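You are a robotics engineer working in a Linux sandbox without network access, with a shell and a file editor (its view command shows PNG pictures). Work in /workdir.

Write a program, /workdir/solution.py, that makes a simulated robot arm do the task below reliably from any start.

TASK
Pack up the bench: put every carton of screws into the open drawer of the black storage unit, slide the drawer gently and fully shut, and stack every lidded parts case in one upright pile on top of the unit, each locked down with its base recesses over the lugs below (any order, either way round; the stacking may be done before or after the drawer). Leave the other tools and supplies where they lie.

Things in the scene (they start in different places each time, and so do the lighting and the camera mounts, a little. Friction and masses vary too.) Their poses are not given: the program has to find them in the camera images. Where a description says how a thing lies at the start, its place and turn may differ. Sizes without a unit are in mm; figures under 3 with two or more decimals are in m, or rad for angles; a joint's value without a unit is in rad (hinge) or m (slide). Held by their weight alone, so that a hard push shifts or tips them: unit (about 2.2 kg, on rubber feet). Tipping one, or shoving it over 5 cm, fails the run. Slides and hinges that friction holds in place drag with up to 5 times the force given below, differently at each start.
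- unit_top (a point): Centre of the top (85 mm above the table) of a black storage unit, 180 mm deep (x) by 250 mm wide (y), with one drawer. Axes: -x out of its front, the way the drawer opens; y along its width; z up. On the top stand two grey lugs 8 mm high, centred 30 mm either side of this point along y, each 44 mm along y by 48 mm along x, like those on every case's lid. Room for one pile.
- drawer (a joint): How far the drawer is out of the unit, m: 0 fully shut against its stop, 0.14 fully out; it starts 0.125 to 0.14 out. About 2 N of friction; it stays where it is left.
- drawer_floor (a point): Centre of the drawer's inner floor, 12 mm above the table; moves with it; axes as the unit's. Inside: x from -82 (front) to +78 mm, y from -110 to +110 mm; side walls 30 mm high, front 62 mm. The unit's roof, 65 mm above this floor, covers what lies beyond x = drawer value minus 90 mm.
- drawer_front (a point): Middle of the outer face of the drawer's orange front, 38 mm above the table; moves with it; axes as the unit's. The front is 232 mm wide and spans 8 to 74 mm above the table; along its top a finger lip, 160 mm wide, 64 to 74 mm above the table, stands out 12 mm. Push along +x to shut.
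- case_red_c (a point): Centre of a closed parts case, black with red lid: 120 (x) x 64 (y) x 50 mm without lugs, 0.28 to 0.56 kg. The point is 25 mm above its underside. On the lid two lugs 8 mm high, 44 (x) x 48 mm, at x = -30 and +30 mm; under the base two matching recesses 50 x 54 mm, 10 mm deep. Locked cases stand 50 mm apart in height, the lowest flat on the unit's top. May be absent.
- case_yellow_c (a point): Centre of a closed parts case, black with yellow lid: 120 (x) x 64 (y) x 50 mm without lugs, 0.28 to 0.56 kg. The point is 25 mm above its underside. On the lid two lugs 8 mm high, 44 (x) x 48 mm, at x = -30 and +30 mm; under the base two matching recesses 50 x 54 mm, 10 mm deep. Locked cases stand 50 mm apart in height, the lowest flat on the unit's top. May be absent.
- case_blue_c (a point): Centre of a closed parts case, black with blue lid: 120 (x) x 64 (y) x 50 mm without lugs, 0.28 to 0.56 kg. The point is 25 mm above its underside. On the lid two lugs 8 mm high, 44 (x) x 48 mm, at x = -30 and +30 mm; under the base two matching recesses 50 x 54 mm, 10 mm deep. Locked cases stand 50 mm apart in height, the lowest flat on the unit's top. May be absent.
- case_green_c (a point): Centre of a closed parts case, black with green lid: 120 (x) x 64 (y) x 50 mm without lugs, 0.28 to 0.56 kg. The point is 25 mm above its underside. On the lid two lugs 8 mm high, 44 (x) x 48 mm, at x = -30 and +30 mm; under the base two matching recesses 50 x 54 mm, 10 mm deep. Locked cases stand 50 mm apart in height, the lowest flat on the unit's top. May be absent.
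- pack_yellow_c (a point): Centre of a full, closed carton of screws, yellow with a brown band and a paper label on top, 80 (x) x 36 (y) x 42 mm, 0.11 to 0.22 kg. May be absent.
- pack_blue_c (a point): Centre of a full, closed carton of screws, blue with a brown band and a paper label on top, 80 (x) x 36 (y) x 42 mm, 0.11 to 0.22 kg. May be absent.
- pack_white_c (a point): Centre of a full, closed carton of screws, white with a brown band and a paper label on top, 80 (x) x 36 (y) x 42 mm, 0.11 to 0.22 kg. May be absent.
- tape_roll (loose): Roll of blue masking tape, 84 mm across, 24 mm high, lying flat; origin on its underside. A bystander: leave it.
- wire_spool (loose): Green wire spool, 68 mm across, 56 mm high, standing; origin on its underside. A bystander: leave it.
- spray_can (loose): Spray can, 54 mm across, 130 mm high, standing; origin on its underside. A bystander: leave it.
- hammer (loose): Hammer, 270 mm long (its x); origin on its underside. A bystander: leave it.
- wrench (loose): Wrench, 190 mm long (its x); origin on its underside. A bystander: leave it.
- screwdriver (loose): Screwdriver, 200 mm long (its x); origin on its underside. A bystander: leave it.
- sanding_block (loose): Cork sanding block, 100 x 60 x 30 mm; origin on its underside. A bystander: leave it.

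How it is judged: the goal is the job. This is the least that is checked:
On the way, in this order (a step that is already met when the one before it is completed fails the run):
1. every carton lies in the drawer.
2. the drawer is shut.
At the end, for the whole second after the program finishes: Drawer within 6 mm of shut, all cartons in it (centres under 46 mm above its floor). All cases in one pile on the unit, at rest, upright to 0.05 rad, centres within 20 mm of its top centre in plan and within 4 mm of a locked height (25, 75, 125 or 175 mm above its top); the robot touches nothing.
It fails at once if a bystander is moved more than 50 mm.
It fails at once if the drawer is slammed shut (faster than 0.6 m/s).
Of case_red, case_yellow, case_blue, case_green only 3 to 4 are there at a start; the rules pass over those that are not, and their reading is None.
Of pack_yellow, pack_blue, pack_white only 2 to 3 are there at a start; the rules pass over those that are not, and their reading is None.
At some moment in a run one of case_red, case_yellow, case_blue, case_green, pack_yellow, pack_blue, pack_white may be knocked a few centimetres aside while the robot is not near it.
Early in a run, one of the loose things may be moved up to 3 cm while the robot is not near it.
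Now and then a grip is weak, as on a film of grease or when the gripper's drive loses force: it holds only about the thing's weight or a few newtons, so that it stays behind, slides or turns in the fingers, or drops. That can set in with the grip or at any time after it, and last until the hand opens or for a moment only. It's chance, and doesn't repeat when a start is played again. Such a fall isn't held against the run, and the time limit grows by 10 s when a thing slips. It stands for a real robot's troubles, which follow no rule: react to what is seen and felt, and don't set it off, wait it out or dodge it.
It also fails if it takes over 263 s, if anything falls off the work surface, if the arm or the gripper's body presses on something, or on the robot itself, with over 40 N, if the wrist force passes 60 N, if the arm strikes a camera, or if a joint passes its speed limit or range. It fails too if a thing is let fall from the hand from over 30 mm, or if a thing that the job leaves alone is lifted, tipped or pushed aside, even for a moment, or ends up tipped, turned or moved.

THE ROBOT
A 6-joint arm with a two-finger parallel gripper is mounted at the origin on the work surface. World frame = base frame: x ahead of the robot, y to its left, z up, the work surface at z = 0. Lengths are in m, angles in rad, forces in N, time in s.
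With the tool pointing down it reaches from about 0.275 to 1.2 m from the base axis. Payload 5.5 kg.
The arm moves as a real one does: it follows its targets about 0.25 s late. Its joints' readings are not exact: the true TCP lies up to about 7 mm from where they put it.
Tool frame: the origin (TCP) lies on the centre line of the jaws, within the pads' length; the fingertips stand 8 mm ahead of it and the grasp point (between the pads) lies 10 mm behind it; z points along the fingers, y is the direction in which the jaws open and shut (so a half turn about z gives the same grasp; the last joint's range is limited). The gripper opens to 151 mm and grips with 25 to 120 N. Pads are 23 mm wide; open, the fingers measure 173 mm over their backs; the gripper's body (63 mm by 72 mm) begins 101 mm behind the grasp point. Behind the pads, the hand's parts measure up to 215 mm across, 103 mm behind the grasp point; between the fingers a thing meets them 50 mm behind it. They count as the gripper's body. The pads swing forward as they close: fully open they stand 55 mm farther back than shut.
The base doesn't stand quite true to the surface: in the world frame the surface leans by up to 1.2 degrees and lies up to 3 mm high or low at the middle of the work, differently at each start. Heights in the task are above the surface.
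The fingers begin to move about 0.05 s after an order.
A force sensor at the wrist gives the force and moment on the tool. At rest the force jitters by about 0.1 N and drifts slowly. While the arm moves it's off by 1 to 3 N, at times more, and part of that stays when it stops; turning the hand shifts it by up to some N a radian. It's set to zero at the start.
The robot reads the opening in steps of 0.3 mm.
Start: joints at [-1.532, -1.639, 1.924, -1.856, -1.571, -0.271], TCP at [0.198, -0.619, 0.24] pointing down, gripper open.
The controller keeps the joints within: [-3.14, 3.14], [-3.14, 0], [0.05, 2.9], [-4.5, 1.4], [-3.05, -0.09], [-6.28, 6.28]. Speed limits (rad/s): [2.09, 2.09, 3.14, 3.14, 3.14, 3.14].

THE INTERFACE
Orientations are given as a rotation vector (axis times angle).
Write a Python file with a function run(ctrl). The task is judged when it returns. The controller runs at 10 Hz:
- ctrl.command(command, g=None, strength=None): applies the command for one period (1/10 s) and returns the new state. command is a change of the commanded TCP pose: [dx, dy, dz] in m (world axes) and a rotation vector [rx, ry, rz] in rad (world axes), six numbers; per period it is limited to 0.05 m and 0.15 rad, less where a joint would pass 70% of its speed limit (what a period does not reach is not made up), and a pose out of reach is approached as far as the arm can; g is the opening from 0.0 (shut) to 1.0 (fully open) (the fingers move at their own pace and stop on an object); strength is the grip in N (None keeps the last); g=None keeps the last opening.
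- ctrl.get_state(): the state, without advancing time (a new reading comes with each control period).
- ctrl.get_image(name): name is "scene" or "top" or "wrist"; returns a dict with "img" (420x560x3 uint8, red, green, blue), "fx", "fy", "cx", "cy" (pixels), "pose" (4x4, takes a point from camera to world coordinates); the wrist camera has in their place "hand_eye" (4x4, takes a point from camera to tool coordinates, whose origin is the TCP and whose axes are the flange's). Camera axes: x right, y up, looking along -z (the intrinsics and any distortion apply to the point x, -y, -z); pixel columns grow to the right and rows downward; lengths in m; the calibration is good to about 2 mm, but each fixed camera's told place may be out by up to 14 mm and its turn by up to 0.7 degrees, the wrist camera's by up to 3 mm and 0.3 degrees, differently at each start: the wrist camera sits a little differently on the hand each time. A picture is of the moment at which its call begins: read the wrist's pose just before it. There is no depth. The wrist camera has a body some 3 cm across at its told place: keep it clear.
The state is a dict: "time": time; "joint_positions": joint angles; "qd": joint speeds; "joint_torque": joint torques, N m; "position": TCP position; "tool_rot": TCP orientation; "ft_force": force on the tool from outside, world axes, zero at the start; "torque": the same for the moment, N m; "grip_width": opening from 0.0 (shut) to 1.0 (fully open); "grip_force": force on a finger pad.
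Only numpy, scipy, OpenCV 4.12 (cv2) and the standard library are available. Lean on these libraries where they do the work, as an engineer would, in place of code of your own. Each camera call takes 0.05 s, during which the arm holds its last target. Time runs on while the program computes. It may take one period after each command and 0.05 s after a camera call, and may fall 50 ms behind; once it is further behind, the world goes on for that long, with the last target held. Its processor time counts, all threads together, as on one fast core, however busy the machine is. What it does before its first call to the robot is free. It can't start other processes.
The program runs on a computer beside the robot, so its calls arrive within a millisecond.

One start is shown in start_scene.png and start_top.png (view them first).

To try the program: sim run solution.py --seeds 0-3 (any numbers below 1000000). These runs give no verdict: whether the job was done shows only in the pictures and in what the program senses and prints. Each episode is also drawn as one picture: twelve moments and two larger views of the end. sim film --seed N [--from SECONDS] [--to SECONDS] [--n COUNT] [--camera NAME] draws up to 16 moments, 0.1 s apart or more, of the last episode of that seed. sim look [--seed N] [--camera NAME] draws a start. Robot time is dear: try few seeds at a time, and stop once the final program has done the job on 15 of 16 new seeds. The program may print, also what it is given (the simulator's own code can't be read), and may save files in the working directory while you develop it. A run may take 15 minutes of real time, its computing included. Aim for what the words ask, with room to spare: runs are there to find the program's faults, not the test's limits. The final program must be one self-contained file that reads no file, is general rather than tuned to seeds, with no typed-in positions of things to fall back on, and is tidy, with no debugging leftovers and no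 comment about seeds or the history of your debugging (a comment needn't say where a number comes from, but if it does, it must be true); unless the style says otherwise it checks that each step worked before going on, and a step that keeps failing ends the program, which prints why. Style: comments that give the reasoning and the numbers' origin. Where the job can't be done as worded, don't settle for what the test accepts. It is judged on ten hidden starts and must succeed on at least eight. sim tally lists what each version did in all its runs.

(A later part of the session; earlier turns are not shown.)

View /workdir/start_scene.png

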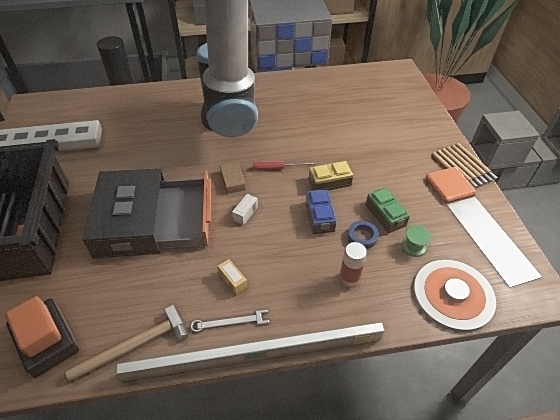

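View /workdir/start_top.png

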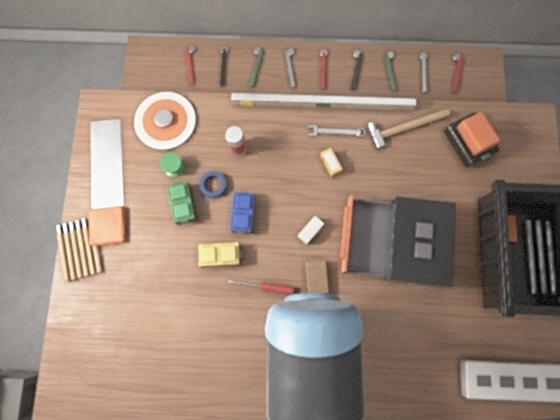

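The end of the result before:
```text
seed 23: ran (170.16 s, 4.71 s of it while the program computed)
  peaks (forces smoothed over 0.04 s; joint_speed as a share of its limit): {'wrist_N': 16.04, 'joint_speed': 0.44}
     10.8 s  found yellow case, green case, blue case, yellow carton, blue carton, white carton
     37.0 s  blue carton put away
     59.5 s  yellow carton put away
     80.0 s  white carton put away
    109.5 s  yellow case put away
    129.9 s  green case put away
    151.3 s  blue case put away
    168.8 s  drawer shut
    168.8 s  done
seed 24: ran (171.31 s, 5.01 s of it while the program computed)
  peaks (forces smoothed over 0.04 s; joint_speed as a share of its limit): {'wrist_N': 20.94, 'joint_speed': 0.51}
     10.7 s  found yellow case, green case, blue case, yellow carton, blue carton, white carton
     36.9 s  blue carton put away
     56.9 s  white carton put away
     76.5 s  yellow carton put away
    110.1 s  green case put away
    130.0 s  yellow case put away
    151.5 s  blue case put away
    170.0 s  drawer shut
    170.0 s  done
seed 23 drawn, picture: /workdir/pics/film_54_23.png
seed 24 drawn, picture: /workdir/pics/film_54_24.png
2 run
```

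```bash
cd /workdir; md5sum solution.py; sim run solution.py --seeds 100-115 > final.txt 2>&1; grep -v -e printed: -e 'put away$' final.txt
```

```text
0931c23679957c6e147fd5c7b41fa302  solution.py
seed 100: ran (147.58 s, 4.88 s of it while the program computed)
  peaks (forces smoothed over 0.04 s; joint_speed as a share of its limit): {'wrist_N': 19.92, 'joint_speed': 0.42}
     10.8 s  found red case, yellow case, green case, yellow carton, white carton
     86.1 s  drawer shut
    146.2 s  done
seed 101: ran (183.96 s, 5.01 s of it while the program computed)
  peaks (forces smoothed over 0.04 s; joint_speed as a share of its limit): {'wrist_N': 17.0, 'joint_speed': 0.44}
     10.8 s  found red case, yellow case, green case, blue case, yellow carton, blue carton, white carton
     98.9 s  drawer shut
    182.6 s  done
seed 102: ran (147.81 s, 5.46 s of it while the program computed)
  peaks (forces smoothed over 0.04 s; joint_speed as a share of its limit): {'wrist_N': 14.98, 'joint_speed': 0.43}
     10.8 s  found red case, yellow case, green case, yellow carton, blue carton
     84.2 s  drawer shut
    146.5 s  done
seed 103: ran (163.29 s, 5.29 s of it while the program computed)
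  peaks (forces smoothed over 0.04 s; joint_speed as a share of its limit): {'wrist_N': 15.4, 'joint_speed': 0.46}
     10.5 s  found red case, yellow case, green case, yellow carton, blue carton, white carton
    102.6 s  drawer shut
    161.9 s  done
seed 104: ran (164.9 s, 5.0 s of it while the program computed)
  peaks (forces smoothed over 0.04 s; joint_speed as a share of its limit): {'wrist_N': 15.51, 'joint_speed': 0.43}
     10.8 s  found yellow case, green case, blue case, yellow carton, blue carton, white carton
    103.0 s  drawer shut
    163.6 s  done
seed 105: ran (174.93 s, 5.03 s of it while the program computed)
  peaks (forces smoothed over 0.04 s; joint_speed as a share of its limit): {'wrist_N': 18.35, 'joint_speed': 0.4}
     10.7 s  found red case, yellow case, green case, blue case, yellow carton, blue carton
     86.0 s  drawer shut
    173.6 s  done
seed 106: ran (146.6 s, 5.5 s of it while the program computed)
  peaks (forces smoothed over 0.04 s; joint_speed as a share of its limit): {'wrist_N': 20.77, 'joint_speed': 0.44}
     10.7 s  found red case, yellow case, blue case, yellow carton, blue carton
     82.5 s  drawer shut
    145.2 s  done
seed 107: ran (223.21 s, 4.96 s of it while the program computed)
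  peaks (forces smoothed over 0.04 s; joint_speed as a share of its limit): {'wrist_N': 19.5, 'joint_speed': 0.43}
     10.8 s  found red case, yellow case, green case, blue case, yellow carton, blue carton, white carton
    100.7 s  drawer shut
    154.5 s  blue case: the grip does not hold it
    200.8 s  blue case moved clear
    221.9 s  done
seed 108: ran (160.61 s, 6.21 s of it while the program computed)
  peaks (forces smoothed over 0.04 s; joint_speed as a share of its limit): {'wrist_N': 16.57, 'joint_speed': 0.45}
     10.5 s  found red case, yellow case, green case, yellow carton, white carton
     80.9 s  drawer shut
    110.7 s  yellow case: it slipped out of the fingers
    159.3 s  done
seed 109: ran (141.05 s, 5.1 s of it while the program computed)
  peaks (forces smoothed over 0.04 s; joint_speed as a share of its limit): {'wrist_N': 15.93, 'joint_speed': 0.47}
     10.7 s  found yellow case, green case, blue case, yellow carton, white carton
     79.5 s  drawer shut
    139.7 s  done
seed 110: ran (181.02 s, 5.07 s of it while the program computed)
  peaks (forces smoothed over 0.04 s; joint_speed as a share of its limit): {'wrist_N': 16.3, 'joint_speed': 0.42}
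     10.6 s  found red case, yellow case, green case, blue case, yellow carton, blue carton, white carton
     96.8 s  drawer shut
    179.7 s  done
seed 111: ran (180.46 s, 5.16 s of it while the program computed)
  peaks (forces smoothed over 0.04 s; joint_speed as a share of its limit): {'wrist_N': 15.05, 'joint_speed': 0.37}
     10.8 s  found red case, yellow case, green case, blue case, yellow carton, blue carton, white carton
     97.3 s  drawer shut
    179.1 s  done
seed 112: ran (149.41 s, 5.51 s of it while the program computed)
  peaks (forces smoothed over 0.04 s; joint_speed as a share of its limit): {'wrist_N': 17.6, 'joint_speed': 0.43}
     10.6 s  found red case, yellow case, green case, yellow carton, blue carton
     87.3 s  drawer shut
    148.1 s  done
seed 113: ran (168.2 s, 5.3 s of it while the program computed)
  peaks (forces smoothed over 0.04 s; joint_speed as a share of its limit): {'wrist_N': 16.24, 'joint_speed': 0.41}
     10.6 s  found red case, yellow case, green case, blue case, yellow carton, blue carton
     83.2 s  drawer shut
    166.8 s  done
seed 114: ran (168.22 s, 5.33 s of it while the program computed)
  peaks (forces smoothed over 0.04 s; joint_speed as a share of its limit): {'wrist_N': 18.53, 'joint_speed': 0.35}
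     10.8 s  found red case, yellow case, green case, blue case, yellow carton, white carton
     85.0 s  drawer shut
    166.9 s  done
seed 115: ran (171.17 s, 5.12 s of it while the program computed)
  peaks (forces smoothed over 0.04 s; joint_speed as a share of its limit): {'wrist_N': 17.04, 'joint_speed': 0.43}
     10.5 s  found red case, green case, blue case, yellow carton, blue carton, white carton
    106.4 s  drawer shut
    169.8 s  done
seed 100 drawn, picture: /workdir/pics/film_70_100.png
seed 101 drawn, picture: /workdir/pics/film_70_101.png
seed 102 drawn, picture: /workdir/pics/film_70_102.png
seed 103 drawn, picture: /workdir/pics/film_70_103.png
seed 104 drawn, picture: /workdir/pics/film_70_104.png
seed 105 drawn, picture: /workdir/pics/film_70_105.png
seed 106 drawn, picture: /workdir/pics/film_70_106.png
seed 107 drawn, picture: /workdir/pics/film_70_107.png
seed 108 drawn, picture: /workdir/pics/film_70_108.png
seed 109 drawn, picture: /workdir/pics/film_70_109.png
seed 110 drawn, picture: /workdir/pics/film_70_110.png
seed 111 drawn, picture: /workdir/pics/film_70_111.png
seed 112 drawn, picture: /workdir/pics/film_70_112.png
seed 113 drawn, picture: /workdir/pics/film_70_113.png
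seed 114 drawn, picture: /workdir/pics/film_70_114.png
seed 115 drawn, picture: /workdir/pics/film_70_115.png
16 run
```

```bash
cd /workdir; md5sum solution.py; cat final.txt | cut -c1-220 | head -120; ls pics | grep film_70; sim tally | tail -8
python3 -c "
import cv2,numpy as np
for k in range(4):
  rows=[]
  for s in range(100+4*k,104+4*k):
    im=cv2.imread(f'pics/film_70_{s}.png'); 
    a=cv2.resize(im[:225,:300],(480,360)); b=cv2.resize(im[675:],(960,360))
    r=np.hstack([a,b]); cv2.putText(r,str(s),(5,350),0,1,(0,0,255),2); rows.append(r)
  cv2.imwrite(f'm{k}.png',np.vstack(rows))
print(im.shape)"
```

View /workdir/m0.png

```text
0931c23679957c6e147fd5c7b41fa302  solution.py
seed 100: ran (147.58 s, 4.88 s of it while the program computed)
  peaks (forces smoothed over 0.04 s; joint_speed as a share of its limit): {'wrist_N': 19.92, 'joint_speed': 0.42}
  printed:
     10.8 s  found red case, yellow case, green case, yellow carton, white carton
     37.0 s  white carton put away
     59.4 s  yellow carton put away
     86.1 s  drawer shut
    105.0 s  yellow case put away
    125.4 s  red case put away
    146.2 s  green case put away
    146.2 s  done
seed 101: ran (183.96 s, 5.01 s of it while the program computed)
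  peaks (forces smoothed over 0.04 s; joint_speed as a share of its limit): {'wrist_N': 17.0, 'joint_speed': 0.44}
  printed:
     10.8 s  found red case, yellow case, green case, blue case, yellow carton, blue carton, white carton
     36.9 s  blue carton put away
     58.5 s  yellow carton put away
     80.5 s  white carton put away
     98.9 s  drawer shut
    118.8 s  red case put away
    139.3 s  green case put away
    160.7 s  yellow case put away
    182.6 s  blue case put away
    182.6 s  done
seed 102: ran (147.81 s, 5.46 s of it while the program computed)
  peaks (forces smoothed over 0.04 s; joint_speed as a share of its limit): {'wrist_N': 14.98, 'joint_speed': 0.43}
  printed:
     10.8 s  found red case, yellow case, green case, yellow carton, blue carton
     36.2 s  yellow carton put away
     57.0 s  blue carton put away
     84.2 s  drawer shut
    105.6 s  red case put away
    124.7 s  yellow case put away
    146.5 s  green case put away
    146.5 s  done
seed 103: ran (163.29 s, 5.29 s of it while the program computed)
  peaks (forces smoothed over 0.04 s; joint_speed as a share of its limit): {'wrist_N': 15.4, 'joint_speed': 0.46}
  printed:
     10.5 s  found red case, yellow case, green case, yellow carton, blue carton, white carton
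     36.5 s  blue carton put away
     56.7 s  white carton put away
     76.6 s  yellow carton put away
    102.6 s  drawer shut
    122.7 s  red case put away
    142.0 s  yellow case put away
    161.9 s  green case put away
    161.9 s  done
seed 104: ran (164.9 s, 5.0 s of it while the program computed)
  peaks (forces smoothed over 0.04 s; joint_speed as a share of its limit): {'wrist_N': 15.51, 'joint_speed': 0.43}
  printed:
     10.8 s  found yellow case, green case, blue case, yellow carton, blue carton, white carton
     34.6 s  blue carton put away
     55.5 s  yellow carton put away
     76.5 s  white carton put away
    103.0 s  drawer shut
    124.3 s  green case put away
    144.4 s  blue case put away
    163.6 s  yellow case put away
    163.6 s  done
seed 105: ran (174.93 s, 5.03 s of it while the program computed)
  peaks (forces smoothed over 0.04 s; joint_speed as a share of its limit): {'wrist_N': 18.35, 'joint_speed': 0.4}
  printed:
     10.7 s  found red case, yellow case, green case, blue case, yellow carton, blue carton
     36.8 s  yellow carton put away
     59.5 s  blue carton put away
     86.0 s  drawer shut
    106.9 s  red case put away
    129.2 s  green case put away
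    151.0 s  blue case put away
    173.6 s  yellow case put away
    173.6 s  done
seed 106: ran (146.6 s, 5.5 s of it while the program computed)
  peaks (forces smoothed over 0.04 s; joint_speed as a share of its limit): {'wrist_N': 20.77, 'joint_speed': 0.44}
  printed:
     10.7 s  found red case, yellow case, blue case, yellow carton, blue carton
     35.6 s  yellow carton put away
     55.2 s  blue carton put away
     82.5 s  drawer shut
    103.8 s  red case put away
    124.3 s  yellow case put away
    145.2 s  blue case put away
    145.2 s  done
seed 107: ran (223.21 s, 4.96 s of it while the program computed)
  peaks (forces smoothed over 0.04 s; joint_speed as a share of its limit): {'wrist_N': 19.5, 'joint_speed': 0.43}
  printed:
     10.8 s  found red case, yellow case, green case, blue case, yellow carton, blue carton, white carton
     38.2 s  blue carton put away
     60.3 s  white carton put away
     82.0 s  yellow carton put away
    100.7 s  drawer shut
    122.2 s  red case put away
    143.8 s  yellow case put away
    154.5 s  blue case: the grip does not hold it
    179.1 s  green case put away
    200.8 s  blue case moved clear
    221.9 s  blue case put away
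    221.9 s  done
seed 108: ran (160.61 s, 6.21 s of it while the program computed)
  peaks (forces smoothed over 0.04 s; joint_speed as a share of its limit): {'wrist_N': 16.57, 'joint_speed': 0.45}
  printed:
     10.5 s  found red case, yellow case, green case, yellow carton, white carton
     34.1 s  yellow carton put away
     54.3 s  white carton put away
     80.9 s  drawer shut
    101.6 s  red case put away
    110.7 s  yellow case: it slipped out of the fingers
    136.9 s  yellow case put away
    159.3 s  green case put away
    159.3 s  done
seed 109: ran (141.05 s, 5.1 s of it while the program computed)
  peaks (forces smoothed over 0.04 s; joint_speed as a share of its limit): {'wrist_N': 15.93, 'joint_speed': 0.47}
  printed:
     10.7 s  found yellow case, green case, blue case, yellow carton, white carton
     34.3 s  yellow carton put away
     54.1 s  white carton put away
     79.5 s  drawer shut
     99.5 s  yellow case put away
    119.7 s  green case put away
    139.7 s  blue case put away
    139.7 s  done
film_70_100.png
film_70_101.png
film_70_102.png
film_70_103.png
film_70_104.png
film_70_105.png
film_70_106.png
film_70_107.png
film_70_108.png
film_70_109.png
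film_70_110.png
film_70_111.png
film_70_112.png
film_70_113.png
film_70_114.png
film_70_115.png
version 9, dev.py: 8 runs, on seeds 4,13-19; peak wrist force 21 N, highest fall 0 mm, largest shift of a thing to be left alone 0 mm
version 10, dev.py: 4 runs, on seeds 14,19-21; peak wrist force 40 N, highest fall 132 mm, largest shift of a thing to be left alone 96 mm
version 11, dev.py: 2 runs, on seeds 9,11; peak wrist force 18 N, highest fall 98 mm, largest shift of a thing to be left alone 0 mm
version 12, dev.py: 2 runs, on seeds 19-20; peak wrist force 23 N, highest fall 123 mm, largest shift of a thing to be left alone 0 mm
version 13, dev.py: 2 runs, on seeds 9,11; peak wrist force 21 N, highest fall 0 mm, largest shift of a thing to be left alone 0 mm
version 14, dev.py: 2 runs, on seeds 22-23; peak wrist force 15 N, highest fall 60 mm, largest shift of a thing to be left alone 32 mm
version 15, dev.py: 2 runs, on seeds 23-24; peak wrist force 21 N, highest fall 0 mm, largest shift of a thing to be left alone 0 mm
version 16, solution.py as it stands: 16 runs, on seeds 100-115; peak wrist force 21 N, highest fall 5 mm, largest shift of a thing to be left alone 4 mm
(1125, 1200, 3)
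```

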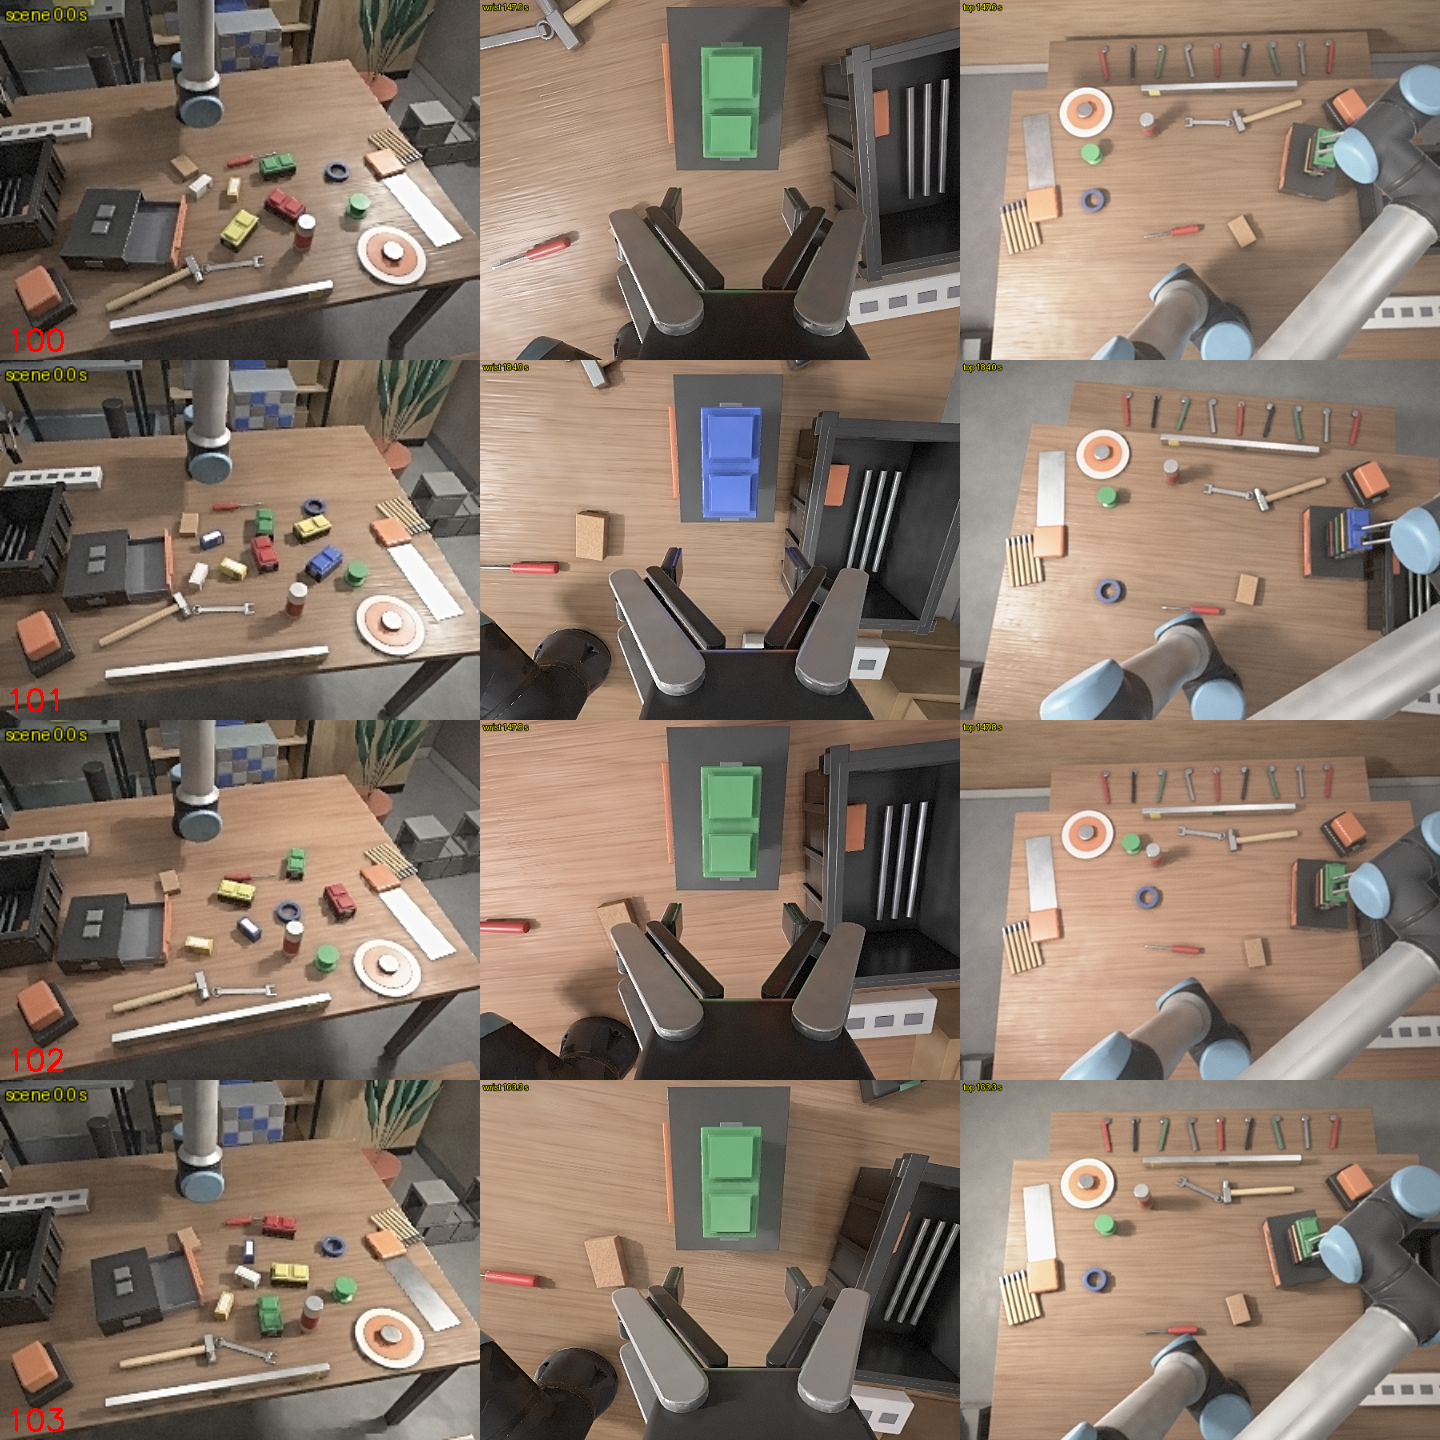

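```bash
cd /workdir; sim tally; sim tally --help; sed -n '120,$p' final.txt | cut -c1-220; grep -n -i -E "shift|alone|fall" final.txt
```

View /workdir/m1.png

View /workdir/m2.png

View /workdir/m3.png

```text
versions 1-4: 11 runs
version 5, probe3.py: 7 runs, on seeds 1-7; peak wrist force 1 N, highest fall 0 mm, largest shift of a thing to be left alone 0 mm
version 6, dev.py: 2 runs, on seeds 1-2; peak wrist force 22 N, highest fall 0 mm, largest shift of a thing to be left alone 0 mm
version 7, dev.py: 6 runs, on seeds 3-8; peak wrist force 34 N, highest fall 1 mm, largest shift of a thing to be left alone 184 mm
version 8, dev.py: 6 runs, on seeds 3-4,9-12; peak wrist force 26 N, highest fall 0 mm, largest shift of a thing to be left alone 0 mm
version 9, dev.py: 8 runs, on seeds 4,13-19; peak wrist force 21 N, highest fall 0 mm, largest shift of a thing to be left alone 0 mm
version 10, dev.py: 4 runs, on seeds 14,19-21; peak wrist force 40 N, highest fall 132 mm, largest shift of a thing to be left alone 96 mm
version 11, dev.py: 2 runs, on seeds 9,11; peak wrist force 18 N, highest fall 98 mm, largest shift of a thing to be left alone 0 mm
version 12, dev.py: 2 runs, on seeds 19-20; peak wrist force 23 N, highest fall 123 mm, largest shift of a thing to be left alone 0 mm
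version 13, dev.py: 2 runs, on seeds 9,11; peak wrist force 21 N, highest fall 0 mm, largest shift of a thing to be left alone 0 mm
version 14, dev.py: 2 runs, on seeds 22-23; peak wrist force 15 N, highest fall 60 mm, largest shift of a thing to be left alone 32 mm
version 15, dev.py: 2 runs, on seeds 23-24; peak wrist force 21 N, highest fall 0 mm, largest shift of a thing to be left alone 0 mm
version 16, solution.py as it stands: 16 runs, on seeds 100-115; peak wrist force 21 N, highest fall 5 mm, largest shift of a thing to be left alone 4 mm
usage: sim tally [-h] [program]

positional arguments:
  program

options:
  -h, --help  show this help message and exit
    139.7 s  done
seed 110: ran (181.02 s, 5.07 s of it while the program computed)
  peaks (forces smoothed over 0.04 s; joint_speed as a share of its limit): {'wrist_N': 16.3, 'joint_speed': 0.42}
  printed:
     10.6 s  found red case, yellow case, green case, blue case, yellow carton, blue carton, white carton
     35.0 s  white carton put away
     57.4 s  yellow carton put away
     78.3 s  blue carton put away
     96.8 s  drawer shut
    116.3 s  yellow case put away
    136.4 s  blue case put away
    157.8 s  red case put away
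    179.7 s  green case put away
    179.7 s  done
seed 111: ran (180.46 s, 5.16 s of it while the program computed)
  peaks (forces smoothed over 0.04 s; joint_speed as a share of its limit): {'wrist_N': 15.05, 'joint_speed': 0.37}
  printed:
     10.8 s  found red case, yellow case, green case, blue case, yellow carton, blue carton, white carton
     37.5 s  yellow carton put away
     58.5 s  white carton put away
     78.9 s  blue carton put away
     97.3 s  drawer shut
    117.9 s  blue case put away
    137.8 s  yellow case put away
    159.2 s  red case put away
    179.1 s  green case put away
    179.1 s  done
seed 112: ran (149.41 s, 5.51 s of it while the program computed)
  peaks (forces smoothed over 0.04 s; joint_speed as a share of its limit): {'wrist_N': 17.6, 'joint_speed': 0.43}
  printed:
     10.6 s  found red case, yellow case, green case, yellow carton, blue carton
     37.5 s  blue carton put away
     58.8 s  yellow carton put away
     87.3 s  drawer shut
    108.3 s  red case put away
    127.5 s  green case put away
    148.1 s  yellow case put away
    148.1 s  done
seed 113: ran (168.2 s, 5.3 s of it while the program computed)
  peaks (forces smoothed over 0.04 s; joint_speed as a share of its limit): {'wrist_N': 16.24, 'joint_speed': 0.41}
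  printed:
     10.6 s  found red case, yellow case, green case, blue case, yellow carton, blue carton
     35.0 s  blue carton put away
     56.7 s  yellow carton put away
     83.2 s  drawer shut
    102.5 s  yellow case put away
    122.7 s  red case put away
    145.2 s  green case put away
    166.8 s  blue case put away
    166.8 s  done
seed 114: ran (168.22 s, 5.33 s of it while the program computed)
  peaks (forces smoothed over 0.04 s; joint_speed as a share of its limit): {'wrist_N': 18.53, 'joint_speed': 0.35}
  printed:
     10.8 s  found red case, yellow case, green case, blue case, yellow carton, white carton
     36.9 s  white carton put away
     57.8 s  yellow carton put away
     85.0 s  drawer shut
    105.3 s  red case put away
    126.7 s  blue case put away
    146.7 s  green case put away
    166.9 s  yellow case put away
    166.9 s  done
seed 115: ran (171.17 s, 5.12 s of it while the program computed)
  peaks (forces smoothed over 0.04 s; joint_speed as a share of its limit): {'wrist_N': 17.04, 'joint_speed': 0.43}
  printed:
     10.5 s  found red case, green case, blue case, yellow carton, blue carton, white carton
     35.3 s  yellow carton put away
     56.2 s  white carton put away
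     79.8 s  blue carton put away
    106.4 s  drawer shut
    127.6 s  red case put away
    148.9 s  green case put away
    169.8 s  blue case put away
    169.8 s  done
seed 100 drawn, picture: /workdir/pics/film_70_100.png
seed 101 drawn, picture: /workdir/pics/film_70_101.png
seed 102 drawn, picture: /workdir/pics/film_70_102.png
seed 103 drawn, picture: /workdir/pics/film_70_103.png
seed 104 drawn, picture: /workdir/pics/film_70_104.png
seed 105 drawn, picture: /workdir/pics/film_70_105.png
seed 106 drawn, picture: /workdir/pics/film_70_106.png
seed 107 drawn, picture: /workdir/pics/film_70_107.png
seed 108 drawn, picture: /workdir/pics/film_70_108.png
seed 109 drawn, picture: /workdir/pics/film_70_109.png
seed 110 drawn, picture: /workdir/pics/film_70_110.png
seed 111 drawn, picture: /workdir/pics/film_70_111.png
seed 112 drawn, picture: /workdir/pics/film_70_112.png
seed 113 drawn, picture: /workdir/pics/film_70_113.png
seed 114 drawn, picture: /workdir/pics/film_70_114.png
seed 115 drawn, picture: /workdir/pics/film_70_115.png
16 run
```

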